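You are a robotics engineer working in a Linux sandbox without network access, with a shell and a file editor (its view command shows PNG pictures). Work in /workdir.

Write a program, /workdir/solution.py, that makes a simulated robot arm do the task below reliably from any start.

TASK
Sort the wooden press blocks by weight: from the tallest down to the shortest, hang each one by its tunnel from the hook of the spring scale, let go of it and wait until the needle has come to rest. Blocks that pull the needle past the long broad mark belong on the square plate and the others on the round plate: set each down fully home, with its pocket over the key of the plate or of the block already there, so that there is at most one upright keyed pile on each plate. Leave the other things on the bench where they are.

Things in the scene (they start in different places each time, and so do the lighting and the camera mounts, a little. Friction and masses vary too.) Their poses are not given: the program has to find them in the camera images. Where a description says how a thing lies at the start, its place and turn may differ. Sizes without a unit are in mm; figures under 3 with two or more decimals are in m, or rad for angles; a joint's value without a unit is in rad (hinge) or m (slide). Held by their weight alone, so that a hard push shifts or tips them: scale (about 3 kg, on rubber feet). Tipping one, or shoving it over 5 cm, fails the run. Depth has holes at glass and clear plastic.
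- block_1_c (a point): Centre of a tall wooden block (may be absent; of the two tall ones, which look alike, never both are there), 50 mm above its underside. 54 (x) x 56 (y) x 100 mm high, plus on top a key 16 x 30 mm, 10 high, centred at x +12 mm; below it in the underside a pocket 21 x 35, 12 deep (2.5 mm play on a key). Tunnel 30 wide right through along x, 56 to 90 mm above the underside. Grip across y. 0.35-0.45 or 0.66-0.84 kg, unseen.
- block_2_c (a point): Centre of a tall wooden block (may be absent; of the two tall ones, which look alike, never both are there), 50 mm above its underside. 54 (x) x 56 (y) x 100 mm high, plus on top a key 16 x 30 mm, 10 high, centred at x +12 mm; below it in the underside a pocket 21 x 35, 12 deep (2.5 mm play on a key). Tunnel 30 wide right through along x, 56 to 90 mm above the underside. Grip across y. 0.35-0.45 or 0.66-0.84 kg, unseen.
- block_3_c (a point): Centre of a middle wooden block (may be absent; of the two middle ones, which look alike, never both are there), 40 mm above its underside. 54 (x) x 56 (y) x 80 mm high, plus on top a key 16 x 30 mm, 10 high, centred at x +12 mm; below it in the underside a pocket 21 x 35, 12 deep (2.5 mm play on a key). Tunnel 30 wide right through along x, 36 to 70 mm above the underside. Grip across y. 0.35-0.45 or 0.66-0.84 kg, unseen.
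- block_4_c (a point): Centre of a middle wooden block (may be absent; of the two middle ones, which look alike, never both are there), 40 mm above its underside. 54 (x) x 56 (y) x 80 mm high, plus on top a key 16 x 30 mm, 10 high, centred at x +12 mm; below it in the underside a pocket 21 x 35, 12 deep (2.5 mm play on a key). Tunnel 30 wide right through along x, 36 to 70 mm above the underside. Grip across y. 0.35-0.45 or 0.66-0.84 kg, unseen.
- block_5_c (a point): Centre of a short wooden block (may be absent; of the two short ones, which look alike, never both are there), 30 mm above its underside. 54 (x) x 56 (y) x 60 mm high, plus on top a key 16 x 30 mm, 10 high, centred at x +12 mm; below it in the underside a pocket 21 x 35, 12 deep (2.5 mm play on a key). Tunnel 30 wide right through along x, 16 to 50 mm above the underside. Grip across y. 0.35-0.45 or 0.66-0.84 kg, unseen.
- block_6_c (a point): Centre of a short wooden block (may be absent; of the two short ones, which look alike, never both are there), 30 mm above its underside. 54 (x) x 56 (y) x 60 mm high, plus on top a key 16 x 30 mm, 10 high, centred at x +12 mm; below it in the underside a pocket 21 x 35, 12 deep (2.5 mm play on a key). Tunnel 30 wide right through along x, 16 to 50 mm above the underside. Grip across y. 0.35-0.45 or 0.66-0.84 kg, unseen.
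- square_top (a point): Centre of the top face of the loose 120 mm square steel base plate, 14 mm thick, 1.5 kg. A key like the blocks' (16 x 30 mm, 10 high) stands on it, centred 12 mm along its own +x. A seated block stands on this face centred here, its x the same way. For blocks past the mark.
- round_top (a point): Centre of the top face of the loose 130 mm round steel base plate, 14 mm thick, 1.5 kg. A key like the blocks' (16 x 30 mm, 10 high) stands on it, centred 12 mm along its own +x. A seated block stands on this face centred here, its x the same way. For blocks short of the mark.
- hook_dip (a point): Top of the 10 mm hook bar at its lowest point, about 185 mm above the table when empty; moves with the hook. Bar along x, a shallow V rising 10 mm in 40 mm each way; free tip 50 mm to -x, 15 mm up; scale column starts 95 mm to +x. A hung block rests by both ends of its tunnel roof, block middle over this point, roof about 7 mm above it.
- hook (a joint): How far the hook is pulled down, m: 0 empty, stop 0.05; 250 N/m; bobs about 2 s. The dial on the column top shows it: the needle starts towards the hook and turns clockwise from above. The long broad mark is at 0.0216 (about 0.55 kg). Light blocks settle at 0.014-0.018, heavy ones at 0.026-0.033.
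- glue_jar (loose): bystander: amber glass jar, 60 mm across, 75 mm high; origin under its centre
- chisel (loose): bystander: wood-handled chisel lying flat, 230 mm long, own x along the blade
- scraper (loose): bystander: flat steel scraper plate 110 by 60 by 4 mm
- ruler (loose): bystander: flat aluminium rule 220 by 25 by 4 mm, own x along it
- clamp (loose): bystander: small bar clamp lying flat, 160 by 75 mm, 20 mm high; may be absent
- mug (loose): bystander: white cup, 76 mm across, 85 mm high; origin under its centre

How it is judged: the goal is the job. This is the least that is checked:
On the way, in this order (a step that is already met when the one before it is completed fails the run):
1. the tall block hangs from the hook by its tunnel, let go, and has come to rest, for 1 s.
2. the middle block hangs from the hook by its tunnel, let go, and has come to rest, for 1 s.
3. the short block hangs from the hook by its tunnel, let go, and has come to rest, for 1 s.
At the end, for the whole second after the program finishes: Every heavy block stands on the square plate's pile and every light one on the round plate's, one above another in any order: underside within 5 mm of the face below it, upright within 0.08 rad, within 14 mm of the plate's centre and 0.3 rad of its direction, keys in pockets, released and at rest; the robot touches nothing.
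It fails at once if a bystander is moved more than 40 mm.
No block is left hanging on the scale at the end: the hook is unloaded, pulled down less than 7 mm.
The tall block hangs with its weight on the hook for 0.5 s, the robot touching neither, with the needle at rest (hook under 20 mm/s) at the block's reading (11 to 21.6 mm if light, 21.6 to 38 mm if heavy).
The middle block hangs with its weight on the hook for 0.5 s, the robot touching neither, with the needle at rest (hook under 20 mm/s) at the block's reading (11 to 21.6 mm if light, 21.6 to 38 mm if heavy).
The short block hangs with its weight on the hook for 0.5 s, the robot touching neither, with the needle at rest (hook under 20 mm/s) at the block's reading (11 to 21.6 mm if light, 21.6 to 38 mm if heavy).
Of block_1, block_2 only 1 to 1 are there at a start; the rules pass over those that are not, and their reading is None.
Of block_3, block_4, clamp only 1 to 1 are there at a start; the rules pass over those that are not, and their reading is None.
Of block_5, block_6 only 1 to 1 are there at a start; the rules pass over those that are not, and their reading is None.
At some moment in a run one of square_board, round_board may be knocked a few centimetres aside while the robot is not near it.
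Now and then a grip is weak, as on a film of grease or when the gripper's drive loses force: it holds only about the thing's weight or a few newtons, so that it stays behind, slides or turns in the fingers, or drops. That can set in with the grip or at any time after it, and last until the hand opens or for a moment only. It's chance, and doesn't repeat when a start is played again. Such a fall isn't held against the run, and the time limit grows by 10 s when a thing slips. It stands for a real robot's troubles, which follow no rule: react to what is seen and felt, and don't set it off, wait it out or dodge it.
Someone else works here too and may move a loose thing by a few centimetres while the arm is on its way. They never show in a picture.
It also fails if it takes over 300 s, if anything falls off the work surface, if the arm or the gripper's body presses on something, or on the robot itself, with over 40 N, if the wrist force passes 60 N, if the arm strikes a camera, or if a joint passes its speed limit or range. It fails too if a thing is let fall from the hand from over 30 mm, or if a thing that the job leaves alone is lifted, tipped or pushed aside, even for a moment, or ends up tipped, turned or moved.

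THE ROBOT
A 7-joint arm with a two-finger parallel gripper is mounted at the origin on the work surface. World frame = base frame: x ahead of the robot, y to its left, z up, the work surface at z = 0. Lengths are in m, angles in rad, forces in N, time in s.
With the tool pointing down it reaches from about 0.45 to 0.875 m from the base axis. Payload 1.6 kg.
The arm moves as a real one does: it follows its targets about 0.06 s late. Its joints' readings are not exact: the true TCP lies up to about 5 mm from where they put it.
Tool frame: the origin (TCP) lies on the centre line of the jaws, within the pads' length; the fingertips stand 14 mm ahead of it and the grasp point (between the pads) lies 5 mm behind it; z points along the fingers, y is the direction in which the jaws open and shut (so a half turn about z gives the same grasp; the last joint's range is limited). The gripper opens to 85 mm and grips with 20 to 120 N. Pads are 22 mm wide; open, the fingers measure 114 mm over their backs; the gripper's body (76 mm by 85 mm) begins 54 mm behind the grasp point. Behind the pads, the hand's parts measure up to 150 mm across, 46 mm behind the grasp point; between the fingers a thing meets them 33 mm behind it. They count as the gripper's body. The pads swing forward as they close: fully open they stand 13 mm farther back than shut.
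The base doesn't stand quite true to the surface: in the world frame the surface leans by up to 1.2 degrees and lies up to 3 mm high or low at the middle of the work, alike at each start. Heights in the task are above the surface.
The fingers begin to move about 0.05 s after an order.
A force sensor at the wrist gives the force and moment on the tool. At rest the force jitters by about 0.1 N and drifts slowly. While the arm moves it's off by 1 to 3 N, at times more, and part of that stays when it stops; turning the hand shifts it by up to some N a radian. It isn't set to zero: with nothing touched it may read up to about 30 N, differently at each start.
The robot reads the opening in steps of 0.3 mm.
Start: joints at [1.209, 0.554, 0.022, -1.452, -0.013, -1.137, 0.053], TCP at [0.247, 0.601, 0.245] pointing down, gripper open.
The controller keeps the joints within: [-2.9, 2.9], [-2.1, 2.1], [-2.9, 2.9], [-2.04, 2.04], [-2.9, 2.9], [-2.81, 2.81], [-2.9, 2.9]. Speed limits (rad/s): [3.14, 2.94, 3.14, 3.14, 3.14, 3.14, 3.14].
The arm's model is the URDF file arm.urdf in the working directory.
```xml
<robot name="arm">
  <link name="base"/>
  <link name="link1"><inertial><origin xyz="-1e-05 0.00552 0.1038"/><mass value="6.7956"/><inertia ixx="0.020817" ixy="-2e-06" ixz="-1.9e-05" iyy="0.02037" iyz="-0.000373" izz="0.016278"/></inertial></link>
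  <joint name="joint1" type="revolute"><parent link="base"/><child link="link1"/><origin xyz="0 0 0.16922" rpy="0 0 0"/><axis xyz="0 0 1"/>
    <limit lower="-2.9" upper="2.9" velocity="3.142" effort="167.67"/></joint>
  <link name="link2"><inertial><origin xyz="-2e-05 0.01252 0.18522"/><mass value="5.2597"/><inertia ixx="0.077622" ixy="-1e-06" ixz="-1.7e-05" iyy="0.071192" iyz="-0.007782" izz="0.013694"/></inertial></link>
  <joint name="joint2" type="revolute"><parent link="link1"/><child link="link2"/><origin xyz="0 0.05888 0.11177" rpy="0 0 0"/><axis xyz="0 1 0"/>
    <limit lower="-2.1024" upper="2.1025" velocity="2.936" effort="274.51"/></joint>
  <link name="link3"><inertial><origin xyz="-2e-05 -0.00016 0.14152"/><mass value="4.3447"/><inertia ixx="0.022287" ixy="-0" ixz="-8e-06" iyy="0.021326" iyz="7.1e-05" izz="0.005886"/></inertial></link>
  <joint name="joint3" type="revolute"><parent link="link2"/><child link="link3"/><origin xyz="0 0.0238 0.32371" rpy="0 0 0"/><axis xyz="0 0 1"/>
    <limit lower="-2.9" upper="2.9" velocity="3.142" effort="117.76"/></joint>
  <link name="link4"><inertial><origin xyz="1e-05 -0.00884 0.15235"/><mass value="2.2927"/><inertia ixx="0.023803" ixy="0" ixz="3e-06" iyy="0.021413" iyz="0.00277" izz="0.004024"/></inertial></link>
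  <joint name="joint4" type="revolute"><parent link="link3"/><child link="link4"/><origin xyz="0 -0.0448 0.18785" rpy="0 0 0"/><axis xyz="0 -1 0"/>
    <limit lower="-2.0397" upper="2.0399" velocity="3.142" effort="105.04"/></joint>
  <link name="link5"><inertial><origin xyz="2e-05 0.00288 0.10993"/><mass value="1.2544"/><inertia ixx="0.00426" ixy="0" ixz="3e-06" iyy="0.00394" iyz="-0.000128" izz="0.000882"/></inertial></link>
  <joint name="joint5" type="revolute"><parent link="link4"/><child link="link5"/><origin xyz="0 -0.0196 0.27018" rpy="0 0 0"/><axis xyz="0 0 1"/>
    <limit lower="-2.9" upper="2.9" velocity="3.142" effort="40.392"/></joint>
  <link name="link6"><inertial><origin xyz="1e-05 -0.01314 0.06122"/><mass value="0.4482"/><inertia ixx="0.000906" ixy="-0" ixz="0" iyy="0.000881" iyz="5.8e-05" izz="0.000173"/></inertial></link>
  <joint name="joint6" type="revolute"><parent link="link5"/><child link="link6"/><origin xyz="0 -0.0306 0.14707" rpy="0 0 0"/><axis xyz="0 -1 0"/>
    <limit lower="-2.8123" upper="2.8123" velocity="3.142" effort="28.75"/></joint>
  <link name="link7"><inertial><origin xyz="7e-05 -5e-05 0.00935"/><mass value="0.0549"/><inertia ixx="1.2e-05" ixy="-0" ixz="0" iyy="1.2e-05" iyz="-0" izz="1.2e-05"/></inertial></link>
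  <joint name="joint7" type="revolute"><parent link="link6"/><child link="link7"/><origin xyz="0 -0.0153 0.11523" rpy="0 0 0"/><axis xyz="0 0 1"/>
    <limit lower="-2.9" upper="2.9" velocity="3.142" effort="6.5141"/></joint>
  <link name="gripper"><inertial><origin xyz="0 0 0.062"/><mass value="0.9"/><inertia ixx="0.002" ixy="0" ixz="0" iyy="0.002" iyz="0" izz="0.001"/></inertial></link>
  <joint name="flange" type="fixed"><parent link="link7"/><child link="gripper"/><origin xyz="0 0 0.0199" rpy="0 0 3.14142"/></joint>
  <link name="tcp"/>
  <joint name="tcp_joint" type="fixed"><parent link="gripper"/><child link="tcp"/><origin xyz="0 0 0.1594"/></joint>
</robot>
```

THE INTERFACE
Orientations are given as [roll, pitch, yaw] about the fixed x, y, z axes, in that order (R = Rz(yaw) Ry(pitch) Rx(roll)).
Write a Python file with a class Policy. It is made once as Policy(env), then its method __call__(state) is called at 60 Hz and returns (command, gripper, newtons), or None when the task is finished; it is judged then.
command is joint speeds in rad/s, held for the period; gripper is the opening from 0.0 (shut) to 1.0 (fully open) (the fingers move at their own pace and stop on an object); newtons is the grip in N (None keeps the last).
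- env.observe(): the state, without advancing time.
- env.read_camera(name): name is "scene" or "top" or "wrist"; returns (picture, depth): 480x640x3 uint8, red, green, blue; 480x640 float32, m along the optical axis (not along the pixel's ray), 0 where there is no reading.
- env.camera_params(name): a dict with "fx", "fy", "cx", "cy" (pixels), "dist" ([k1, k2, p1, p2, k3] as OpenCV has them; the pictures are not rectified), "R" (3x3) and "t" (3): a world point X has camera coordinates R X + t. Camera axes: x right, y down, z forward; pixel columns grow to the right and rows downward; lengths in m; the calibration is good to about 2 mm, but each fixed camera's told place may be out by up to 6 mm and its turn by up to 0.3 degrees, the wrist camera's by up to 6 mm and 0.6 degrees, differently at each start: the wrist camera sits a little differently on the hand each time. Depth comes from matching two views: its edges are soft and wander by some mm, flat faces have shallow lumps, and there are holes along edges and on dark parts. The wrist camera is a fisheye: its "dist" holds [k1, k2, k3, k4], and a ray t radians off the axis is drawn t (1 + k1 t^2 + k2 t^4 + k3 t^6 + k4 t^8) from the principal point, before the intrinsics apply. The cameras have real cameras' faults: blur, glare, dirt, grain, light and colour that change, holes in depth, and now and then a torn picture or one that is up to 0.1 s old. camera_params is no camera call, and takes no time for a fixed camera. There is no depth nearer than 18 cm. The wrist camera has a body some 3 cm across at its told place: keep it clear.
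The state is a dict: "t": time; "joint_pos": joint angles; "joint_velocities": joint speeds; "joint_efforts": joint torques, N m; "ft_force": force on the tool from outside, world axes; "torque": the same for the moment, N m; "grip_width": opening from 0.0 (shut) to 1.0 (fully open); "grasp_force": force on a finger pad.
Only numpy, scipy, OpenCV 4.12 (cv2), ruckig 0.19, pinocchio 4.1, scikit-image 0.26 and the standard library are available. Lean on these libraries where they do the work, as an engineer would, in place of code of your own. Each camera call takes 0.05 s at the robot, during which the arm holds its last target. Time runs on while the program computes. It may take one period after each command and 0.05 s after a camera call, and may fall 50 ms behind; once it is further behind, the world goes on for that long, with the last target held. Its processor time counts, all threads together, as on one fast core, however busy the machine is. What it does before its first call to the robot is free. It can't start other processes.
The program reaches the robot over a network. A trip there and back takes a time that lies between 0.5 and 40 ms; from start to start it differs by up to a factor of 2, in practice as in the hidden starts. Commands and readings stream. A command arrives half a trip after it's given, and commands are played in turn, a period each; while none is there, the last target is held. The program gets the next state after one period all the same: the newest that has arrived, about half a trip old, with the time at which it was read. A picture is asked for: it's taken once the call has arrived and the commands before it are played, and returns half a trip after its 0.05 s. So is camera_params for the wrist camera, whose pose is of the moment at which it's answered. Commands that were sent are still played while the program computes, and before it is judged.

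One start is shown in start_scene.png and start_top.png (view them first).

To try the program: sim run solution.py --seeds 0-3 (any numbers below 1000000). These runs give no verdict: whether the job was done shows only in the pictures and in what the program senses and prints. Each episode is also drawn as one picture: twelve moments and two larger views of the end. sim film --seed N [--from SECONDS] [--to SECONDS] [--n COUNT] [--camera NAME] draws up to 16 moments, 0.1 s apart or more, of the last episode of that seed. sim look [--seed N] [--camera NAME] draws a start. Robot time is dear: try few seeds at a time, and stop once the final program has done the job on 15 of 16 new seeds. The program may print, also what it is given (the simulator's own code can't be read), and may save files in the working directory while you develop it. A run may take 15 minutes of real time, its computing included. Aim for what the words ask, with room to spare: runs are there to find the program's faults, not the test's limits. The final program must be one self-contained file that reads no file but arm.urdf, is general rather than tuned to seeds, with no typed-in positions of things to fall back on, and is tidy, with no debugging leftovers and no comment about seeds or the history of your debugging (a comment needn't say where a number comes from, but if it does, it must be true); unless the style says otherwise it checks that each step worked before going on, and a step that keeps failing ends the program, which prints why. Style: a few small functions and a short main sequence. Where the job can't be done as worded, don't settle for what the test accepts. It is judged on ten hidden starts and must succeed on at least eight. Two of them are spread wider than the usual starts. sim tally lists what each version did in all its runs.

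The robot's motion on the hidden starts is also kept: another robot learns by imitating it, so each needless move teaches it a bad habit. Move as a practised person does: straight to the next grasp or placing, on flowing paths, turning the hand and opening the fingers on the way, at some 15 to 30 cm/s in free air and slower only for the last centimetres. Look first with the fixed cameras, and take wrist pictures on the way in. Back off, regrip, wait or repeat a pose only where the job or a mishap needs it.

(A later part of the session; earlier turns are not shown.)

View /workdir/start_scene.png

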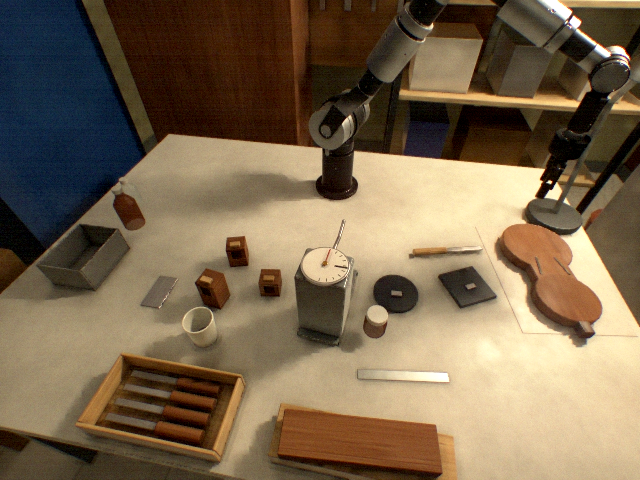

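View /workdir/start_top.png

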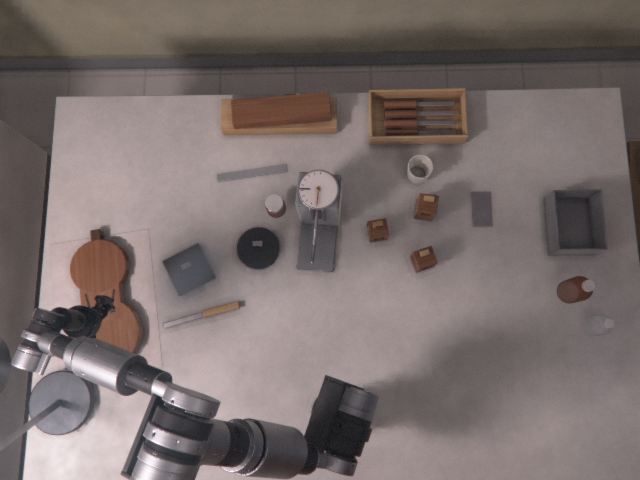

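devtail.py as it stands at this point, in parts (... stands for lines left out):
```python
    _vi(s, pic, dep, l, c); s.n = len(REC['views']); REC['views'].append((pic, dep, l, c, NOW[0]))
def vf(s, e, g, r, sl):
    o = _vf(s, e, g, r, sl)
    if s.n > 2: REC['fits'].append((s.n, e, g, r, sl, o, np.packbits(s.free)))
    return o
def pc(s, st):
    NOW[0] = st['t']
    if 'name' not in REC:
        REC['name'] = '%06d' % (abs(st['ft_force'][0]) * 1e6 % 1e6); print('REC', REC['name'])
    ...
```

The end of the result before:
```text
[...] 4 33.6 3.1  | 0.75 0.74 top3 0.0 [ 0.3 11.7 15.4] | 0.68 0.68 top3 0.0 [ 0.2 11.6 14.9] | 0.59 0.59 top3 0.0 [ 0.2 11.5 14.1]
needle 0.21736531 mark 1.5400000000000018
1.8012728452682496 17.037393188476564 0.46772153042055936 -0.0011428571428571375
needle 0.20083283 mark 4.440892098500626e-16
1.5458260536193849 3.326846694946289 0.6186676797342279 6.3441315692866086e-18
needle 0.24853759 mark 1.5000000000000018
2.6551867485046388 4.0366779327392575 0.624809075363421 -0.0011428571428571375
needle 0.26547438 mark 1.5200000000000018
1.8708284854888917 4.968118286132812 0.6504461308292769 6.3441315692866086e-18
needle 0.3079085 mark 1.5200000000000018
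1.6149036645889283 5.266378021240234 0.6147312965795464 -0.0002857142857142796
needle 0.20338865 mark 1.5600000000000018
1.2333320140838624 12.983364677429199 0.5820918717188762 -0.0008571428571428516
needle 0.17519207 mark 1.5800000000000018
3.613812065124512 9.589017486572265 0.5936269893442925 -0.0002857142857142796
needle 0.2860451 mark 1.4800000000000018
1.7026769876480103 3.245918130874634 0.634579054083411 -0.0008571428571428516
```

```bash
cd /workdir; cat > solution.py <<'E'
"""Weigh the press blocks on the spring scale and pile each on the plate it belongs to.

The fixed cameras find things roughly and read the needle. Fine poses come from fitting edge
models to wrist pictures, which show the held block and its goal together.

Poses are 4x4 matrices in the base frame. The frame of a block or plate is the centre of its
top face, that of the scale is the dip of the empty hook, and that of the hand is the TCP with
z pointing back along the fingers, so that a hand pointing down is upright.
"""
from functools import lru_cache
from itertools import product

import cv2
import numpy as np
import pinocchio as pin
from numpy.linalg import inv, norm
from scipy import ndimage
from scipy.spatial import KDTree

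cv2.setNumThreads(1)

DT = 1 / 60
FAST, NEAR, SLOW, CREEP = 0.29, 0.11, 0.05, 0.018  # m/s
TURN = 1.2  # rad/s
STROKE, OPEN = 0.085, 0.073  # full and working opening of the fingers
GRIP_FORCE = 80
GRIP_DEPTH = 0.020  # TCP below the top face of a held block
HEIGHTS = (0.100, 0.080, 0.060)
PLATE = 0.014  # thickness
BEVEL = 0.0005  # rounded edges make things look smaller
HOOK = 0.185  # dip of the empty hook above the bench
SPRING = 250  # N/m
MARK = 0.0216  # pull of the hook at the long broad mark
NEEDLE_GAIN = 70  # rad of the needle per m of pull
DIAL = np.array([0.145, 0, 0.045])  # centre of the dial in the scale's frame
UP = np.array([0.0, 0, 1])

# The way of the tunnel roof's middle onto the hook, in the scale's frame: x, z, pitch.
THREAD = [(-0.094, 0.036, 0.2), (-0.05, 0.027, 0.2), (-0.022, 0.019, 0.1), (0, 0.015, 0)]

# How far a fit may shift a pose in x, y, z, roll, pitch and yaw.
FLAT = (0.01, 0.01, 0, 0, 0, 0.2)
STANDING = (0.01, 0.01, 0.002, 0.005, 0.005, 0.2)
HELD = (0.01, 0.003, 0.01, 0.01, 0.1, 0.02)
LOOSE = (0.01, 0.01, 0.008, 0.1, 0.1, 0.15)

# Balls that cover the fingers, gripper, wrist and camera: x, y, z, radius in the hand's frame.
HAND_BALLS = np.array([[0, 0.043, 0, 0.012], [0, -0.043, 0, 0.012], [0, 0.05, 0.05, 0.025],
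                       [0, -0.05, 0.05, 0.025], [0, 0, 0.09, 0.048], [0, 0, 0.14, 0.045],
                       [0, 0, 0.2, 0.05], [0, 0, 0.29, 0.07], [0.066, 0.021, 0.128, 0.022]])


class Mishap(Exception):
    """A step did not work out; the block is looked for and taken up again."""


class GiveUp(Exception):
    """The job cannot go on."""


# ---------------------------------------------------------------- geometry

def pose(x=0.0, y=0.0, z=0.0, roll=0.0, pitch=0.0, yaw=0.0):
    return pin.SE3(pin.rpy.rpyToMatrix(roll, pitch, yaw), np.array([x, y, z], float)).homogeneous


def coords(T):
    return np.r_[T[:3, 3], pin.rpy.matrixToRpy(T[:3, :3])]


def apply(T, points):
    return points @ T[:3, :3].T + T[:3, 3]


def distance(A, B):
    return norm((A - B)[:3, 3])


def turned(T, limit, step=0.1):
    """The pose turned about the vertical, in steps, by up to limit each way."""
    at = pose(*T[:3, 3])
    return [at @ pose(yaw=a) @ inv(at) @ T for a in np.arange(-limit, limit + 1e-6, step)]


def plane(points):
    """Frame of the plane that most of the points lie on, with its origin on the base axis."""
    A, z = np.c_[points[:, :2], np.ones(len(points))], points[:, 2]
    slopes = np.array([0, 0, np.median(z)])
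    for _ in range(6):
        gaps = abs(z - A @ slopes)
        on = gaps <= 2 * np.median(gaps)
        slopes = np.linalg.lstsq(A[on], z[on], rcond=None)[0]
    return pose(z=slopes[2], roll=np.arctan(slopes[1]), pitch=-np.arctan(slopes[0]))


def clusters(points, cell=0.008):
    """Groups of points within reach that hang together seen from above, with their rectangles."""
    points = points[(points[:, 0] > 0) & (norm(points[:, :2], axis=1) < 0.95)]
    cells = tuple(((points[:, :2] + [0, 1]) / cell).astype(int).T)
    grid = np.zeros((int(1 / cell), int(2 / cell)), bool)
    grid[cells] = True
    labels = ndimage.label(grid, np.ones((3, 3)))[0][cells]
    for label in np.flatnonzero(np.bincount(labels) > 20):
        group = points[labels == label]
        centre, size, _ = cv2.minAreaRect(group[:, :2].astype("f4"))
        yield centre, size, np.percentile(group[:, 2], 70), group


# ---------------------------------------------------------------- edge models

def edge(a, b, face=UP, other=(0, 0, 0), step=0.004):
    """Samples of an edge: rows of point, direction, and normal times width of both its faces."""
    a, b = np.array(a, float), np.array(b, float)
    points = np.linspace(a, b, max(1, int(norm(b - a) / step)) + 2)[1:-1]
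    return np.array([[point, (b - a) / norm(b - a), face, other] for point in points], float)


def prism(outline, low, high, step=0.004):
    """Edges of an upright prism over an anticlockwise outline."""
    sides = list(zip(outline, np.roll(outline, -1, 0)))
    faces = [np.array([b[1] - a[1], a[0] - b[0], 0]) for a, b in sides]
    edges = []
    for i, (a, b) in enumerate(sides):
        wall = faces[i] / norm(faces[i]) * (high - low)
        edges += [edge([*a, high], [*b, high], UP, wall, step),
                  edge([*a, low], [*b, low], -UP, wall, step)]
        if len(sides) == 4:
            edges.append(edge([*a, low], [*a, high], faces[i], faces[i - 1], step))
    return np.vstack(edges)


def rectangle(length, width, x=0.0, y=0.0):
    signs = np.array([[-1, -1], [1, -1], [1, 1], [-1, 1]])
    return signs * [length - BEVEL, width - BEVEL] / 2 + [x, y]


def circle(diameter, x=0.0):
    angles = np.linspace(0, 2 * np.pi, 60, endpoint=False)
    return np.c_[np.cos(angles), np.sin(angles)] * (diameter - BEVEL) / 2 + [x, 0]


def block_edges(height):
    mouth = rectangle(0.030 + BEVEL, 0.034 + BEVEL, 0, -0.027)
    mouths = [edge([x, *a], [x, *b], [x, 0, 0])
              for x in (-0.027, 0.027) for a, b in zip(mouth, np.roll(mouth, 1, 0))]
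    return np.vstack([prism(rectangle(0.054, 0.056), -height, 0), *mouths, KEY])


KEY = prism(rectangle(0.016, 0.030, 0.012), 0, 0.010, 0.0025)
SQUARE = prism(rectangle(0.12, 0.12), -PLATE, 0, 0.007)
ROUND = prism(circle(0.13), -PLATE, 0)
BAR = [(-0.05, 0.010), (0, -0.005), (0.04, 0.005), (0.09, 0.005)]
SCALE = np.vstack([*(edge([a[0], y, a[1]], [b[0], y, b[1]])
                     for y in (-0.005, 0.005) for a, b in zip(BAR, BAR[1:])),
                   prism(circle(0.1045, DIAL[0]), 0.037, DIAL[2]),
                   prism(rectangle(0.10, 0.11, DIAL[0]), 0.012 - HOOK, 0.037, 0.012),
                   prism(rectangle(0.26, 0.11, 0.088), -HOOK, 0.012 - HOOK, 0.012)])
PADS = np.vstack([e for inner, outer in ((0.0425, 0.049), (-0.0425, -0.049)) for e in (
    edge([-0.009, inner, -0.001], [0.009, inner, -0.001], step=0.001),
    edge([0.0095, inner, -0.001], [0.0095, outer, -0.001], step=0.0005),
    edge([0.0105, outer, 0], [0.0105, outer, 0.014], step=0.002),
    edge([-0.0105, inner, 0], [-0.0105, inner, 0.011], step=0.002))])


class Thing:
    """A plate or a block."""

    def __init__(self, edges, height, at):
        self.edges, self.height, self.pose = edges, height, at

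    def points(self):
        return apply(self.pose, self.edges[:, 0])


class Block(Thing):
    def __init__(self, height, at):
        super().__init__(block_edges(height), height, at)
        self.half = np.array([0.027, 0.028, height / 2])
        self.in_hand = pose(z=GRIP_DEPTH)
        self.felt_pull = MARK  # what its weight in the hand suggests; only for hanging it gently
        self.heavy = None  # what the needle showed

    def face_up(self):
        """Frame at the centre with z through the upper face and, if it lies, x towards the key."""
        centre = self.pose @ pose(z=-self.half[2])
        return max((centre @ inv(R) for R in RESTS), key=lambda T: T[2, 2])

    def extent(self, rest):
        return abs(rest[:3, :3]) @ self.half


# The six ways in which a block can rest: upright, on each side, upside down.
RESTS = [pose(), *(pose(pitch=np.pi / 2) @ pose(yaw=k * np.pi / 2) for k in range(4)), pose(pitch=np.pi)]


# ---------------------------------------------------------------- vision

@lru_cache
def pixel_rays(fx, fy, cx, cy, *dist):
    """Rays of unit depth through every second pixel."""
    pixels = np.mgrid[0:640:2, 0:480:2].T.reshape(-1, 1, 2).astype(float)
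    undistort = cv2.fisheye.undistortPoints if len(dist) == 4 else cv2.undistortPoints
    xy = undistort(pixels, np.array([[fx, 0, cx], [0, fy, cy], [0, 0, 1]]), np.array(dist))
    return np.dstack([xy.reshape(240, 320, 2), np.ones((240, 320))])


def sample(image, pixels):
    """Values of an image at a 2-D array of pixels, each given as column + 1j * row."""
    return cv2.remap(image, pixels.real.astype("f4"), pixels.imag.astype("f4"), cv2.INTER_LINEAR)


def best(fits):
    return max(fits, key=lambda fit: fit[0], default=(0, None))


class View:
    """A picture with its depth and the pose of its camera."""

    def __init__(self, picture, depth, lens, camera):
        self.picture, self.depth, self.lens, self.camera = picture.astype("f4"), depth, lens, camera
        self.free = np.ones(depth.shape, "u1")
        smooth = cv2.GaussianBlur(cv2.sqrt(cv2.medianBlur(picture, 3).astype("f4") + 8), (5, 5), 0.8)
        gx, gy = cv2.Sobel(smooth, -1, 1, 0), cv2.Sobel(smooth, -1, 0, 1)
        xx, yy, xy = (cv2.transform(g, np.ones((1, 3))) for g in (gx * gx, gy * gy, gx * gy))
        self.tensor = cv2.merge([xx - yy, 2 * xy])  # the squared gradient, as a complex number
        self.noise = 8 * float(np.median((xx + yy)[::8, ::8])) + 0.1
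        self.direction = self.tensor / (xx + yy + self.noise)[..., None]

    def project(self, points):
        fx, fy, cx, cy, *k = self.lens
        x, y, z = np.moveaxis(apply(inv(self.camera), points), -1, 0)
        r = np.sqrt(x * x + y * y) + 1e-9
        t, k = (np.arctan2(r, z), k) if len(k) == 4 else (r / z, [k[0], k[1], k[4]])
        gain = t * np.polyval([*k[::-1], 1], t * t) / r
        return cx + fx * gain * x + 1j * (cy + fy * gain * y)

    def cloud(self, mask=True):
        chosen = ((self.depth > 0) & mask)[::2, ::2]
        return apply(self.camera, pixel_rays(*self.lens)[chosen] * self.depth[::2, ::2][chosen, None])

    def wood(self):
        red, green, blue = cv2.split(self.picture)
        return self.cloud((red > 1.15 * green) & (red > 1.3 * blue))

    def bench(self, centre=(0.6, 0), radius=0.45):
        """Frame of the work surface as this view has it."""
        points = self.cloud()[::5]
        return plane(points[(abs(points[:, 2]) < 0.04) & (norm(points[:, :2] - centre, axis=1) < radius)])

    def hide(self, points):
        """Leave out of later fits what lies behind the hull of these points."""
        pixels = self.project(points)
        hull = cv2.convexHull(np.c_[pixels.real, pixels.imag].astype("i4"))
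        cv2.fillConvexPoly(self.free, hull, 0)
        cv2.polylines(self.free, [hull], True, 0, 7)

    def visible(self, edges, T):
        """The edges that face the camera, without creases too near an outline to tell apart."""
        sight = apply(inv(T), self.camera[:3, 3]) - edges[:, 0]
        widths = np.einsum("nfk,nk->fn", edges[:, 2:], sight) / (sight ** 2).sum(1) * self.lens[0]
        return edges[(widths.max(0) > 0) & ((widths.min(0) <= 0) | (widths.min(0) > 4))]

    def trace(self, edges, T):
        """Pixels of the edge samples, and unit normals of the edges in the picture."""
        pixels = self.project(apply(T, edges[:, 0]))
        along = self.project(apply(T, edges[:, 0] + 1e-4 * edges[:, 1])) - pixels
        return pixels, np.exp(1j * np.angle(1j * along))

    def agreement(self, pixels, normals):
        """How well the picture's edges run along the given ones: 1 at best, 0 by chance."""
        free = sample(self.free, pixels)
        match = (sample(self.direction, pixels).view("c8")[..., 0] * normals.conj() ** 2).real
        return (match * free).sum(1) / np.maximum(free.sum(1), 0.5 * pixels.shape[1])

    def search(self, edges, T, reach):
        """Agreement and pose of the best sideways shift of a pose by up to reach."""
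        step = min(3 * distance(T, self.camera) / self.lens[0], 0.005)
        span = np.linspace(-reach, reach, 2 * int(np.ceil(reach / step)) + 1)
        shifts = np.array(list(product(span, span, [0])))
        seen = self.visible(edges, T)[::2]
        scores = self.agreement(self.project(apply(T, seen[:, 0]) + shifts[:, None]), self.trace(seen, T)[1])
        return scores.max(), pose(*shifts[scores.argmax()]) @ T

    def nearest_edges(self, pixels, normals, window):
        """Distance along each normal to the clearest edge close by, and a weight for it."""
        offsets = np.arange(-window - 1, window + 1.5)
        tensor = sample(self.tensor, pixels[:, None] + normals[:, None] * offsets).view("c8")[..., 0]
        slope = np.sqrt((tensor * normals[:, None].conj() ** 2).real.clip(0))
        left, mid, right, offsets = slope[:, :-2], slope[:, 1:-1], slope[:, 2:], offsets[1:-1]
        peaks = mid * ((mid > left) & (mid >= right))
        chosen = range(len(pixels)), (peaks * np.exp(-(offsets / window) ** 2)).argmax(1)
        gaps = offsets + (right - left) / (4 * mid - 2 * (left + right)).clip(1e-6)
        power = peaks[chosen] ** 2 * sample(self.free, pixels[None])[0]
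        return gaps[chosen], power / (power + self.noise)

    def refine(self, edges, T, slack):
        """Pull a pose onto the picture's edges by robust least squares."""
        moved, slack = np.zeros(6), np.array(slack, float)
        for window in (5, 4, 3, 2, 2):
            seen = self.visible(edges, T)
            pixels, normals = self.trace(seen, T)
            gaps, weights = self.nearest_edges(pixels, normals, window)
            nudged = np.array([apply(T @ pose(*d), seen[:, 0]) for d in 1e-4 * np.eye(6)])
            J = ((self.project(nudged) - pixels) / normals).real.T * slack / 1e-4
            change = np.zeros(6)
            for _ in range(3):
                A = J.T * weights / (1 + ((gaps - J @ change) / (0.3 * window)) ** 2)
                change = np.linalg.solve(A @ J + 4 * np.eye(6), A @ gaps - 4 * moved)
            T, moved = T @ pose(*change * slack), moved + change
        pixels, normals = self.trace(self.visible(edges, T), T)
        return self.agreement(pixels[None], normals)[0], T

    def fit(self, edges, guesses, reach, slack):
        """Agreement and pose of the best match of a shape near the guesses."""
        starts = sorted((self.search(edges, T, reach) for T in guesses), key=lambda fit: -fit[0])
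        return best(self.refine(edges, T, slack) for _, T in starts[:3 + len(starts) // 25])


def find_blocks(view, bench):
    """Heights and poses of the blocks standing on the bench, tallest first; None if implausible."""
    points, found = apply(inv(bench), view.wood()), []
    for centre, size, height, _ in clusters(points[points[:, 2] > 0.035]):
        if 0.025 < min(size) and max(size) < 0.1 and height < 0.13:
            guesses = turned(bench @ pose(*centre, height), np.pi, 0.2)
            found.append((*view.fit(block_edges(height), guesses, 0.015, FLAT), height))
    found = sorted((f for f in found if f[0] > 0.38), key=lambda f: -f[2])
    heights = {3: HEIGHTS, 2: HEIGHTS[::2]}.get(len(found))
    if heights and all(abs(h - f[2]) < 0.014 for h, f in zip(heights, found)):
        return [(h, T @ pose(z=h - seen)) for h, (_, T, seen) in zip(heights, found)]


def find_scale(view, bench):
    points = apply(inv(bench), view.cloud())
    dials = [bench @ pose(*centre, HOOK) for centre, size, _, _ in
             clusters(points[abs(points[:, 2] - HOOK - DIAL[2]) < 0.02]) if min(size) > 0.06]
    return best(view.fit(SCALE, [T @ pose(-DIAL[0]) for T in turned(dial, 1.2, 0.04)], 0.015, FLAT)
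                for dial in dials)


def find_plates(view, bench):
    """Fits of the round and the square plate: their outlines are tried where the bench is raised."""
    x, y, z = apply(inv(bench), view.cloud()).T
    raised = (z > 0.007) & (z < 0.03) & (np.hypot(x, y) < 0.95)
    grid = ndimage.gaussian_filter(np.histogram2d(x[raised], y[raised], (100, 200), [[0, 1], [-1, 1]])[0], 3)
    peaks = sorted(np.argwhere(grid == ndimage.maximum_filter(grid, 7)), key=lambda p: -grid[tuple(p)])
    spots = [bench @ pose(*(p + 0.5) / 100 - [0, 1], PLATE) for p in peaks[:12]]
    for outline, turn, key_step in ((ROUND, 0, 0.15), (SQUARE, np.pi / 4, np.pi / 2)):
        score, T = best(view.fit(outline, turned(spot, turn, 0.12), 0.04, FLAT) for spot in spots)
        key_score, T = view.fit(KEY, turned(T, np.pi, key_step), 0, (0.0005, 0.0005, 0, 0, 0, 0.1))
        yield (score + key_score) / 2, T


def find_fallen(view, block, others):
    """Fit of a block that may rest on any face, wherever there is wood apart from the others."""
    bench, points = view.bench(), view.wood()
    for other in others:
        points = points[(abs(apply(inv(other.face_up()), points)) > other.half + 0.014).any(1)]
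    fits = []
    for centre, size, height, group in clusters(points[apply(inv(bench), points)[:, 2] > 0.04]):
        if 0.025 < min(size) and max(size) < 0.14:
            slope = plane(group[group[:, 2] > height - 0.015])
            tops = pose(*centre, height), pose(*centre, height, *coords(slope)[3:5])
            guesses = [top @ pose(yaw=yaw, z=-block.extent(rest)[2]) @ rest @ pose(z=block.half[2])
                       for top, rest, yaw in product(tops, RESTS, np.arange(0, 2 * np.pi, 0.14))]
            fits.append(view.fit(block.edges, guesses, 0.012, LOOSE))
    return best(fits)


def needle_pull(view, scale):
    """Pull of the hook as the red needle shows it, or None if no needle stands out."""
    angles = np.arange(-0.5, 3.7, 0.02)
    spokes = np.c_[-np.cos(angles), np.sin(angles), 0 * angles]
    points = apply(scale, DIAL + spokes[:, None] * np.linspace(0.014, 0.04, 14)[:, None])
    red, green, _ = sample(view.picture, view.project(points)).mean(1).T
    redness = ndimage.gaussian_filter1d(red / np.median(red) - green / np.median(green), 2)
    if redness.max() > 0.06:
        return angles[redness.argmax()] / NEEDLE_GAIN


# ---------------------------------------------------------------- the arm

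class Arm:
    """Hand motions as generators of commands, and the robot's senses."""

    def __init__(self, env):
        self.model = pin.buildModelFromUrdf("arm.urdf")
        self.data, self.tcp = self.model.createData(), self.model.getFrameId("tcp")
        self.env, self.state = env, env.observe()
        self.target, self.speeds = np.array(self.state["joint_pos"]), np.zeros(7)
        self.opening, self.gripped = STROKE, False
        self.lenses, self.mounts = {}, {}
        for name in ("top", "scene", "wrist"):
            params = env.camera_params(name)
            self.lenses[name] = (*(params[k] for k in ("fx", "fy", "cx", "cy")), *params["dist"])
            self.mounts[name] = inv(pin.SE3(np.array(params["R"]), np.array(params["t"])).homogeneous)
        self.mounts["wrist"] = inv(self.hand()) @ self.mounts["wrist"]

    def hand(self, joints=None):
        joints = np.array(self.state["joint_pos"]) if joints is None else joints
        pin.framesForwardKinematics(self.model, self.data, joints)
        return self.data.oMf[self.tcp].homogeneous * [1, -1, -1, 1]

    def force(self):
        return np.array(self.state["ft_force"])

    def width(self):
        return self.state["grip_width"] * STROKE

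    def holds(self):
        return self.opening == 0 and 0.05 < self.width() < 0.061

    def touch(self, newtons, axes=slice(3)):
        """A test of whether the wrist force has changed by so much from now."""
        before = self.force()
        return lambda: norm((self.force() - before)[axes]) > newtons

    def solve(self, goal, joints, swing):
        """Joints for a hand pose close by. Near the base the elbow swings aside, to reach further in."""
        joints, limits = joints.copy(), self.model.upperPositionLimit - 0.03
        stretch = norm(apply(goal, 0.2945 * UP) - 0.281 * UP)  # shoulder to wrist
        joints[2] += np.clip(np.interp(stretch, [0.42, 0.85], [-1.25, -0.1]) - joints[2], -swing, swing)
        weights = np.array([1, 1, 1, 0.03, 0.03, 0.3])  # at a joint limit the hand's tilt gives way
        free = np.arange(7) != 2
        for _ in range(4):
            now = self.hand(joints)
            error = np.r_[(goal - now)[:3, 3], pin.log3(goal[:3, :3] @ now[:3, :3].T)] * weights
            J = pin.computeFrameJacobian(self.model, self.data, joints, self.tcp, pin.LOCAL_WORLD_ALIGNED)
            J = J * weights[:, None] * free
            joints += np.linalg.solve(J.T @ J + 1e-6 * np.eye(7), J.T @ error)
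            free &= abs(joints) < limits
            joints = joints.clip(-limits, limits)
        return joints

    def can_follow(self, poses):
        """Whether the hand can go through these poses within the joints' ranges and without a jump."""
        joints = self.target
        for goal in poses:
            for point in np.linspace(coords(self.hand(joints)), coords(goal), 25):
                before, joints = joints, self.solve(pose(*point), joints, 0.1)
                if abs(joints - before).max() > 0.3:
                    return False
            if abs(self.hand(joints) - goal).max() > 0.08 or distance(self.hand(joints), goal) > 0.002:
                return False
        return True

    def command(self, speeds):
        self.speeds = speeds / max(1, abs(speeds).max() / 2.2)
        self.target = self.target + self.speeds * DT
        return self.speeds, self.opening / STROKE, GRIP_FORCE

    def wait(self, seconds):
        for _ in range(round(seconds / DT)):
            yield self.command(np.zeros(7))

    def brake(self):
        while abs(self.speeds).max() > 0.1:
            yield self.command(self.speeds * (1 - 0.1 / abs(self.speeds).max()))

    def stroke(self, legs):
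        """Hand poses, one a period, through (pose, speed) legs with rounded corners and soft ends."""
        knots = np.array([coords(T) for T in [self.hand(self.target)] + [leg[0] for leg in legs]])
        steps, speeds = np.diff(knots, axis=0), np.array([leg[1] for leg in legs])
        spans = np.maximum(norm(steps[:, :3], axis=1) / speeds, norm(steps[:, 3:], axis=1) / TURN)
        times = np.r_[0, np.cumsum(spans + 1e-6)]
        window = np.hanning(int((0.2 + speeds.max()) / DT))[1:-1]
        ticks = DT * np.arange(2 - len(window), times[-1] / DT + len(window))
        path = [np.convolve(np.interp(ticks, times, k), window / window.sum(), "valid") for k in knots.T]
        return [pose(*point) for point in zip(*path)]

    def move(self, *legs, until=lambda: False):
        """Make one stroke and tell whether `until` cut it short. A failing grip is a mishap."""
        for i, goal in enumerate(self.stroke(legs)):
            if self.gripped and self.state["grasp_force"] < 0.6 * GRIP_FORCE:
                self.gripped = False
                yield from self.brake()
                raise Mishap("the grip gave way")
            if until():
                yield from self.brake()
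                return True
            joints = self.solve(goal, self.target, min(i * DT, 1) * DT)
            for _ in range(int(abs(joints - self.target).max() / (2.2 * DT) + 0.5) or 1):
                yield self.command((joints - self.target) / DT)
        return False

    def grip(self):
        self.opening, widths = 0, [self.width()]
        while len(widths) < 15 or np.ptp(widths[-7:]) > 0.0005 and len(widths) < 90:
            yield from self.wait(DT)
            widths.append(self.width())
        if not self.holds():
            raise Mishap("the fingers did not close squarely on the block")
        self.gripped = True

    def release(self):
        self.opening, self.gripped = OPEN, False
        for _ in range(60):
            if self.width() > OPEN - 0.006:
                break
            yield from self.wait(DT)

    def view(self, name):
        picture, depth = self.env.read_camera(name)
        base = self.hand() if name == "wrist" else np.eye(4)
        return View(picture, depth, self.lenses[name], base @ self.mounts[name])

    def look(self):
        """A wrist picture that is surely from after the last move, without the hand's own parts."""
        yield from self.wait(0.17)
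        view, pad = self.view("wrist"), self.width() / 2 + np.array([0, 0.012])
        for x, y, z in ((0.011, pad, -0.008), (0.011, -pad, -0.008), (0, (-0.07, 0.07), 0.035)):
            view.hide(apply(self.hand(), np.array(list(product((-0.03, x), y, (z, 0.07))))))
        return view


# ---------------------------------------------------------------- what is where

class Scene:
    """The things on the bench, and ways for the hand between them."""

    def survey(self, arm):
        """Find everything with the fixed cameras, and the wrist camera's true place from the pads."""
        for _ in range(6):
            top, side, wrist = (arm.view(name) for name in ("top", "scene", "wrist"))
            bench, side_bench = top.bench(), side.bench()
            blocks, plates, scale = find_blocks(top, bench), [*find_plates(top, bench)], find_scale(top, bench)
            pads = wrist.fit(PADS, [arm.hand() @ pose(z=z / 1000) for z in range(-8, 9, 2)], 0.008,
                             (0.01, 0.01, 0.01, 0, 0, 0))
            if blocks and min(plates[0][0], plates[1][0], pads[0]) > 0.55 and scale[0] > 0.35:
                score, self.dial = side.fit(SCALE, [side_bench @ inv(bench) @ scale[1]], 0.03, FLAT)
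                if score > 0.25:
                    break
            yield from arm.wait(0.1)
        else:
            raise GiveUp("the blocks, the plates and the scale were not all found")
        arm.mounts["wrist"] = inv(pads[1]) @ arm.hand() @ arm.mounts["wrist"]
        self.bench = pose(*(coords(bench) + coords(side_bench)) / 2)
        self.bench[2, 3] -= apply(self.bench, np.array([0.6, 0, 0]))[2]
        level = self.bench @ inv(bench)
        self.blocks = [Block(height, level @ T) for height, T in blocks]
        self.piles = [[Thing(np.vstack([outline, KEY]), PLATE, level @ fit[1])]
                      for outline, fit in zip((ROUND, SQUARE), plates)]
        self.scale = self.upright(pose(*(coords(scale[1]) + coords(self.dial)) / 2), HOOK)
        self.to_side = side_bench @ pose(*(self.dial - self.scale)[:2, 3]) @ inv(self.bench)
        self.map_clutter(top, level)

    def map_clutter(self, top, level):
        """Keep the points of the other things: what stands up, and the outlines of what lies flat."""
        points = apply(level, top.cloud())
        outlines = apply(level, top.cloud(norm(top.direction, axis=2) > 0.85))
        points = np.vstack([points[points[:, 2] > 0.035], outlines[outlines[:, 2] > -0.02]])
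        for block in self.blocks:
            points = points[norm(points[:, :2] - block.pose[:2, 3], axis=1) > 0.06]
        self.clutter = points[(points[:, 2] < 0.13) & (norm(points, axis=1) < 1)]

    def upright(self, T, height=None, bench=None):
        """The pose set square to the bench, at its own height or the given one."""
        bench = self.bench if bench is None else bench
        x, y, z, _, _, yaw = coords(inv(bench) @ T)
        return bench @ pose(x, y, z if height is None else height, yaw=yaw)

    def shift(self, pile, member, T):
        """Move a whole pile so that one member of it comes to a pose."""
        change = T @ inv(member.pose)
        for thing in pile:
            thing.pose = change @ thing.pose

    def follow_plates(self, side):
        """Notice in a scene picture whether a plate has been knocked aside."""
        for pile, turn in zip(self.piles, (0, 0.3)):
            plate, expected = pile[0], self.to_side @ pile[0].pose
            outline = plate.edges[:-len(KEY)]
            score, T = side.fit(outline, turned(expected, turn), 0.07, FLAT)
            if score > 0.45 and distance(T, expected) > 0.018:
                self.shift(pile, plate, pose(*(T - expected)[:2, 3]) @ plate.pose)

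    def obstacles(self, load):
        things = [t for t in self.blocks + [pile[0] for pile in self.piles] if t is not load]
        return np.vstack([self.clutter, apply(self.scale, SCALE[:, 0]), *(t.points() for t in things)])

    def route(self, start, goal, load=None):
        """Legs of the shortest way between two hand poses over whatever stands in between."""
        points, line = self.obstacles(load), np.linspace(coords(start), coords(goal), 41)
        points = points[points[:, 2] > 0.012]
        below = 0.014
        if load:
            below = max(T[2, 3] - apply(T @ load.in_hand, load.edges[:, 0])[:, 2].min() for T in (start, goal))
        apart = np.hypot(line[:, :1] - points[:, 0], line[:, 1:2] - points[:, 1])
        needed = points[:, 2] + 0.025 + np.select([apart < 0.068, apart < 0.1], [below, -0.05], -1)
        rise = (needed.max(1) - line[:, 2]).clip(0)
        line[:, 2] += rise
        outline = np.c_[[*range(41), 0, 40], [*rise, -1, -1]].astype("f4")
        corners = sorted(cv2.convexHull(outline, returnPoints=False).ravel())[:-2]
        return [(pose(*line[i]), FAST) for i in corners] + [(goal, FAST)]

    def on_hook(self, block, x, z, pitch=0.0):
        """Hand pose that puts the middle of the tunnel's roof here in the scale's frame."""
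        return self.scale @ pose(x, 0, z, pitch=pitch) @ pose(z=0.010) @ inv(block.in_hand)

    def threaded(self, T):
        """Whether a block at this pose has enough of the hook in its tunnel to stay on it."""
        x, y, z = coords(inv(self.scale) @ T)[:3]
        return abs(x) < 0.06 and abs(y) < 0.02 and abs(z) < 0.05

    def beside_hook(self, mouth, far):
        """Hand pose between the hook's mouth and a far pose that keeps the way clear of the tip."""
        a, b = (coords(inv(self.scale) @ T) for T in (mouth, far))
        via = a + (b - a) * min(1, 0.07 / (abs(b[1]) + 1e-6))
        via[0], via[2] = min(via[0], a[0] - 0.005), max(via[2], a[2] - 0.01)
        return self.scale @ pose(*via)

    def free_spot(self, block, room, least_reach):
        """The nearest place on the bench with this much room around it."""
        span = np.arange(-0.4, 0.4, 0.01)
        spots = np.array(list(product(span, span))) + block.pose[:2, 3]
        spots = spots[(norm(spots, axis=1) > least_reach) & (norm(spots, axis=1) < 0.78) & (spots[:, 0] > 0.15)]
        lack = (room - KDTree(self.obstacles(block)[:, :2]).query(spots, distance_upper_bound=room)[0]).clip(0)
        spot = spots[np.argmin(norm(spots - block.pose[:2, 3], axis=1) + 20 * lack)]
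        return self.upright(pose(*spot), 0)

    def clearance(self, block, hand):
        """The least room around the hand as it comes in to this pose."""
        points = self.obstacles(block)
        tree = KDTree(points[points[:, 2] > 0.012])
        return min((tree.query(apply(hand @ pose(z=z), HAND_BALLS[:, :3]))[0] - HAND_BALLS[:, 3]).min()
                   for z in (0, 0.025, 0.05, 0.075))

    def regrasps(self, block):
        """Pairs of hand poses that take a fallen block and set it down better, best first."""
        face, spot, options = block.face_up(), self.free_spot(block, 0.1, 0.52), []
        for quarter, lean, flip in product(range(4), (0.8, 0), (0, np.pi)):
            frame = face @ pose(yaw=quarter * np.pi / 2)
            x, y, z = block.extent(inv(frame) @ block.pose)
            hold = pose(x - 0.018, 0, z - 0.018, pitch=lean) if lean else pose(z=z - GRIP_DEPTH)
            hold = hold @ pose(yaw=flip)
            room = self.clearance(block, frame @ hold)
            if y > 0.029 or room < 0:
                continue
            for yaw in np.arange(0, 2 * np.pi, 0.3):
                put = spot @ (pose(z=x, pitch=-np.pi / 2, yaw=yaw) if lean else pose(z=z, yaw=yaw))
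                after = put @ inv(frame) @ block.pose
                outward = after[:2, 0 if after[2, 2] > 0.5 else 2] @ spot[:2, 3] / norm(spot[:2, 3])
                twist = abs(coords(frame @ hold)[5]) + abs(coords(put @ hold)[5])
                merit = 4 * after[2, 2] + outward - 0.2 * twist + 50 * min(room, 0.015)
                options.append((merit, frame @ hold, put @ hold))
        return [option[1:] for option in sorted(options, key=lambda option: -option[0])]


# ---------------------------------------------------------------- the job

class Job:
    def __init__(self, arm):
        self.arm, self.scene = arm, Scene()

    def run(self):
        yield from self.scene.survey(self.arm)
        for block in self.scene.blocks:
            for attempt in range(8):
                try:
                    if attempt:
                        yield from self.recover(block)
                    yield from self.sort(block)
                    break
                except Mishap as mishap:
                    print(f"{block.height * 1000:.0f} mm block: {mishap}")
            else:
                raise GiveUp("too many mishaps with one block")
        yield from self.arm.move((pose(z=0.06) @ self.arm.hand(), FAST))

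    def sort(self, block):
        if block.heavy is None:
            if not self.scene.threaded(block.pose):
                yield from self.pick(block)
                yield from self.hang(block)
            block.heavy = (yield from self.read_needle()) > MARK
        pile = self.scene.piles[int(block.heavy)]
        if not self.seated(block, pile):
            yield from self.pick(block)
            yield from self.seat(block, pile)
        pile.append(block)

    # Looking

    def locate(self, edges, guess, height, load=None):
        """Pose of a standing thing from a wrist picture, which also shows how the load is held."""
        for attempt in range(4):
            if attempt == 2:
                yield from self.arm.move((self.arm.hand() @ pose(-0.025, 0, 0.025), NEAR))
            view = yield from self.arm.look()
            if load and not self.see_in_hand(view, load):
                continue
            start = self.scene.upright(guess, height, view.bench(view.camera[:2, 3], 0.22))
            for reach, turn, enough in ((0.018, 0.1, 0.55), (0.07, 0.6, 0.42)):
                score, T = view.fit(edges, turned(start, turn), reach, STANDING)
                if score > enough:
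                    return self.scene.upright(T)
        raise Mishap("the wrist camera does not see what it should")

    def see_in_hand(self, view, block):
        """Update the pose of a block that is between the fingers, and tell whether it is."""
        hand, slack = self.arm.hand(), HELD if self.arm.holds() else LOOSE
        for lowest, tilt, reach, enough in ((0.010, 0.06, 0.004, 0.68), (-0.02, 0.36, 0.01, 0.5)):
            guesses = [hand @ pose(pitch=pitch) @ pose(z=z) for pitch, z in
                       product(np.arange(-tilt, tilt + 0.01, 0.06), np.arange(lowest, 0.029, 0.002))]
            score, T = view.fit(block.edges, guesses, reach, slack)
            if score > enough:
                block.pose, block.in_hand = T, inv(hand) @ T
                view.hide(block.points())
                return True
        return False

    def between_fingers(self, block):
        for _ in range(2):
            if self.see_in_hand((yield from self.arm.look()), block):
                return True
        return False

    def read_needle(self):
        """The pull of the hook, once the needle has stood still for a while."""
        arm, readings = self.arm, []
        deadline = arm.state["t"] + 12
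        while arm.state["t"] < deadline:
            side = arm.view("scene")
            pull = needle_pull(side, self.scene.dial)
            yield from arm.wait(3 * DT)
            if pull is None:
                continue
            readings.append((arm.state["t"], pull))
            recent = [p for t, p in readings if t > arm.state["t"] - 1.3]
            if len(readings) > len(recent) > 4 and np.ptp(sorted(recent)[1:-1]) < 0.001:
                if np.median(recent) < 0.008:
                    raise Mishap("the block does not weigh on the hook")
                self.scene.follow_plates(side)
                print(f"needle at {np.median(recent) * 1000:.1f} mm")
                return np.median(recent)
        raise Mishap("the needle was not seen at rest")

    def seated(self, block, pile):
        x, y, z, roll, pitch, yaw = coords(inv(pile[-1].pose) @ block.pose @ pose(z=-block.height))
        return max(abs(x), abs(y)) < 0.007 and abs(z) < 0.006 and np.hypot(roll, pitch) < 0.07 and abs(yaw) < 0.25

    # Handling

    def pick(self, block):
        """Grip the block from above, where it stands or hangs."""
        arm, scene = self.arm, self.scene
        arm.opening = OPEN
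        if distance(arm.hand(), block.pose) > 0.045:
            yield from arm.move(*scene.route(arm.hand(), block.pose @ pose(z=0.06)))
            block.pose = yield from self.locate(block.edges, block.pose, block.height)
        yield from self.close_in(block, block.pose @ pose(z=-GRIP_DEPTH))

    def close_in(self, block, grasp):
        arm = self.arm
        offset = coords(inv(grasp) @ arm.hand())
        if norm(offset[:3]) > 0.005 or norm(offset[3:]) > 0.08:
            legs = [(grasp @ pose(z=0.048), FAST), (grasp, NEAR)] if offset[2] > 0.048 else [(grasp, SLOW)]
            if (yield from arm.move(*legs, until=arm.touch(10))):
                raise Mishap("the fingers met something on the way in")
        self.unloaded = arm.force()
        yield from arm.grip()
        block.in_hand = inv(arm.hand()) @ block.pose

    def leave(self, block, goal):
        """Legs that take the held block off the hook or the bench and on to a hand pose."""
        scene = self.scene
        if scene.threaded(block.pose):
            legs = [(scene.on_hook(block, *point), NEAR) for point in THREAD[::-1]]
            return legs + scene.route(scene.beside_hook(legs[-1][0], goal), goal, block)
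        lifted = pose(z=0.03) @ self.arm.hand()
        return [(lifted, NEAR)] + scene.route(lifted, goal, block)

    def hang(self, block):
        arm, scene = self.arm, self.scene
        mouth = scene.on_hook(block, *np.subtract(THREAD[0], (0.008, 0, 0)))
        yield from arm.move(*self.leave(block, scene.beside_hook(mouth, arm.hand())), (mouth, FAST))
        scene.scale = yield from self.locate(SCALE, scene.scale, HOOK, block)
        block.felt_pull = np.clip((self.unloaded - arm.force())[2] / SPRING, 0.015, 0.032)
        if (yield from arm.move(*[(scene.on_hook(block, *p), NEAR) for p in THREAD], until=arm.touch(8))):
            yield from arm.move((arm.hand() @ pose(-0.01), SLOW))
            raise Mishap("the block caught on the hook")
        yield from self.let_hang(block)

    def let_hang(self, block):
        """Lower the threaded block until the spring carries it, and let go."""
        arm, scene = self.arm, self.scene
        yield from arm.move((scene.on_hook(block, 0, 0.007 - block.felt_pull), SLOW), until=arm.touch(16))
        yield from arm.release()
        block.pose = arm.hand() @ block.in_hand

    def seat(self, block, pile):
        arm, support = self.arm, pile[-1]

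        def above(x, z):
            return support.pose @ pose(x, 0, block.height + z) @ inv(block.in_hand)

        legs = self.leave(block, above(-0.028, 0.042))
        for _ in range(3):
            yield from arm.move(*legs)
            expected = support.pose
            found = yield from self.locate(support.edges, expected, sum(t.height for t in pile), block)
            self.scene.shift(pile, support, found)
            if distance(expected, found) < 0.025:
                break
            legs = [(above(-0.028, 0.042), NEAR)]
        yield from self.set_down(above(0, 0), (above(0, 0.023), NEAR), (above(0, 0.014), SLOW))
        if not ((yield from self.between_fingers(block)) and self.seated(block, pile)):
            raise Mishap("the block is not fully home")

    def set_down(self, hand, *approach):
        """Lower the hand to a pose until the block bears on something, and let go."""
        arm, bears = self.arm, self.arm.touch(5, [2])
        yield from arm.move(*approach, (pose(z=-0.007) @ hand, CREEP), until=lambda: bears() or not arm.holds())
        yield from arm.release()

    # Mishaps

    def recover(self, block):
        """Let go of the block in a safe place, or find it where it fell, ready for a new grip."""
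        arm, scene = self.arm, self.scene
        arm.gripped = False
        if arm.holds():
            yield from self.put_aside(block)
        yield from arm.release()
        if (yield from self.between_fingers(block)):
            return
        for _ in range(5):
            yield from self.find_again(block)
            grasp = block.pose @ pose(z=-GRIP_DEPTH)
            if block.pose[2, 2] > 0.85 and scene.clearance(block, grasp) > 0 and arm.can_follow([grasp]):
                yield from self.come_to(block, grasp)
                return
            yield from self.regrasp(block)
        raise GiveUp("a fallen block could not be stood up")

    def put_aside(self, block):
        """Put the held block back on the hook, back where it just stood, or on a free spot."""
        arm, scene = self.arm, self.scene
        rest, block.pose = block.pose, arm.hand() @ block.in_hand
        if scene.threaded(block.pose):
            return (yield from self.let_hang(block))
        seats = [pile[-1].pose @ pose(z=block.height) for pile in scene.piles if block.heavy is not None]
        rest = min([rest, *seats], key=lambda T: distance(T, block.pose) + scene.threaded(T))
        if norm((rest - block.pose)[:2, 3]) > 0.035 or scene.threaded(rest):
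            face = block.face_up()
            spot = scene.free_spot(block, 0.07, 0.44) @ pose(z=block.extent(inv(face) @ block.pose)[2])
            rest = spot @ pose(yaw=coords(face)[5]) @ inv(face) @ block.pose
            legs = scene.route(arm.hand(), pose(z=0.03) @ rest @ inv(block.in_hand), block)
            yield from arm.move(*legs, until=lambda: not arm.holds())
        hand = rest @ inv(block.in_hand)
        yield from self.set_down(hand, (pose(z=min(0.025, (arm.hand() - hand)[2, 3])) @ hand, SLOW))

    def find_again(self, block):
        """Look for a lost block with all cameras, then from right above it."""
        arm, scene = self.arm, self.scene
        others = [b for b in scene.blocks if b is not block]
        for _ in range(3):
            x, y, z = block.face_up()[:3, 3]
            outward = max(1, 0.42 / np.hypot(x, y))
            lookout = pose(x * outward, y * outward, max(z + 0.11, 0.17), yaw=np.arctan2(y, x))
            backed = arm.hand() @ pose(z=0.05 * (distance(arm.hand(), block.face_up()) < 0.07))
            yield from arm.move((backed, NEAR), *scene.route(backed, lookout)[:-1])
            score, T = find_fallen((yield from arm.look()), block, others)
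            if score > 0.5:
                block.pose = T
                if norm((block.face_up() - arm.hand())[:2, 3]) < 0.12:
                    return
            else:
                score, T = best(find_fallen(arm.view(name), block, others) for name in ("top", "scene"))
                block.pose = T if score > 0.35 else pose(yaw=-0.25) @ block.pose
        raise GiveUp("a lost block was not found again")

    def come_to(self, block, grasp):
        arm = self.arm
        yield from arm.move(*self.scene.route(arm.hand(), grasp @ pose(z=0.07)))
        if (yield from arm.move((grasp, SLOW), until=arm.touch(8))):
            raise Mishap("the fingers met something on the way in")

    def regrasp(self, block):
        """Take a fallen block to a free spot, turning it a step nearer to upright."""
        arm, scene = self.arm, self.scene
        for take, put in scene.regrasps(block):
            if arm.can_follow([take, put]) and scene.clearance(block, put) > 0:
                break
        else:
            raise GiveUp("a fallen block lies where the hand cannot take it")
        yield from self.come_to(block, take)
        yield from self.close_in(block, take)
        lifted = pose(z=0.06) @ take
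        yield from arm.move((lifted, NEAR), *scene.route(lifted, pose(z=0.06) @ put, block))
        yield from arm.wait(0.2)
        yield from self.set_down(put, (pose(z=0.012) @ put, SLOW))
        block.pose = put @ block.in_hand


class Policy:
    def __init__(self, env):
        self.arm = Arm(env)
        self.steps = Job(self.arm).run()

    def __call__(self, state):
        self.arm.state = state
        try:
            return next(self.steps, None)
        except GiveUp as reason:
            print("stopped:", reason)
            return None
E
python3 - <<'E'
s=open('solution.py').read()
s=s.replace("""            block.heavy = (yield from self.read_needle()) > MARK
""","""            block.heavy = (yield from self.read_needle()) > MARK
            if not (yield from self.between_fingers(block)):
                raise Mishap("the block is not seen on the hook")
""")
open('solution.py','w').write(s)
s=open('devtail.py').read()
s=s.replace("    if s.n > 2: REC","    if s.n > 2: note('fit', {STANDING:'stand',HELD:'held',LOOSE:'loose',FLAT:'flat'}.get(sl), len(g), o[0], coords(inv(ARM[0].hand()) @ o[1]) if sl in (HELD, LOOSE) and len(g) < 500 else coords(inv(g[len(g)//2]) @ o[1]) if len(g) < 500 else coords(o[1]))\n    if s.n > 2: REC")
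s=s.replace("NOW = [0]","NOW = [0]; ARM = [0]").replace("NOW[0] = st['t']","NOW[0] = st['t']; ARM[0] = s.arm")
s+='''
_sd, _rec = Job.seated, Job.recover
def sd(s, b, p):
    c = coords(inv(p[-1].pose) @ b.pose @ pose(z=-b.height))
    if norm(c[:3]) < .04: note('SEAT', c)
    return _sd(s, b, p)
def rec(s, b):
    note('RECOVER', s.arm.width(), s.arm.state['grasp_force'], coords(s.arm.hand())); yield from _rec(s, b)
Job.seated, Job.recover = sd, rec
'''
open('devtail.py','w').write(s)
E
sed -i '1s/.*/cp solution.py lib.py; cat solution.py devtail.py $2 > dev.py/' go.sh
sed -i "s/S.lens(p)/(p['fx'],p['fy'],p['cx'],p['cy'],*p['dist'])/" u.py
time sh go.sh 1,2,4,5,6,7; cat out.txt
```

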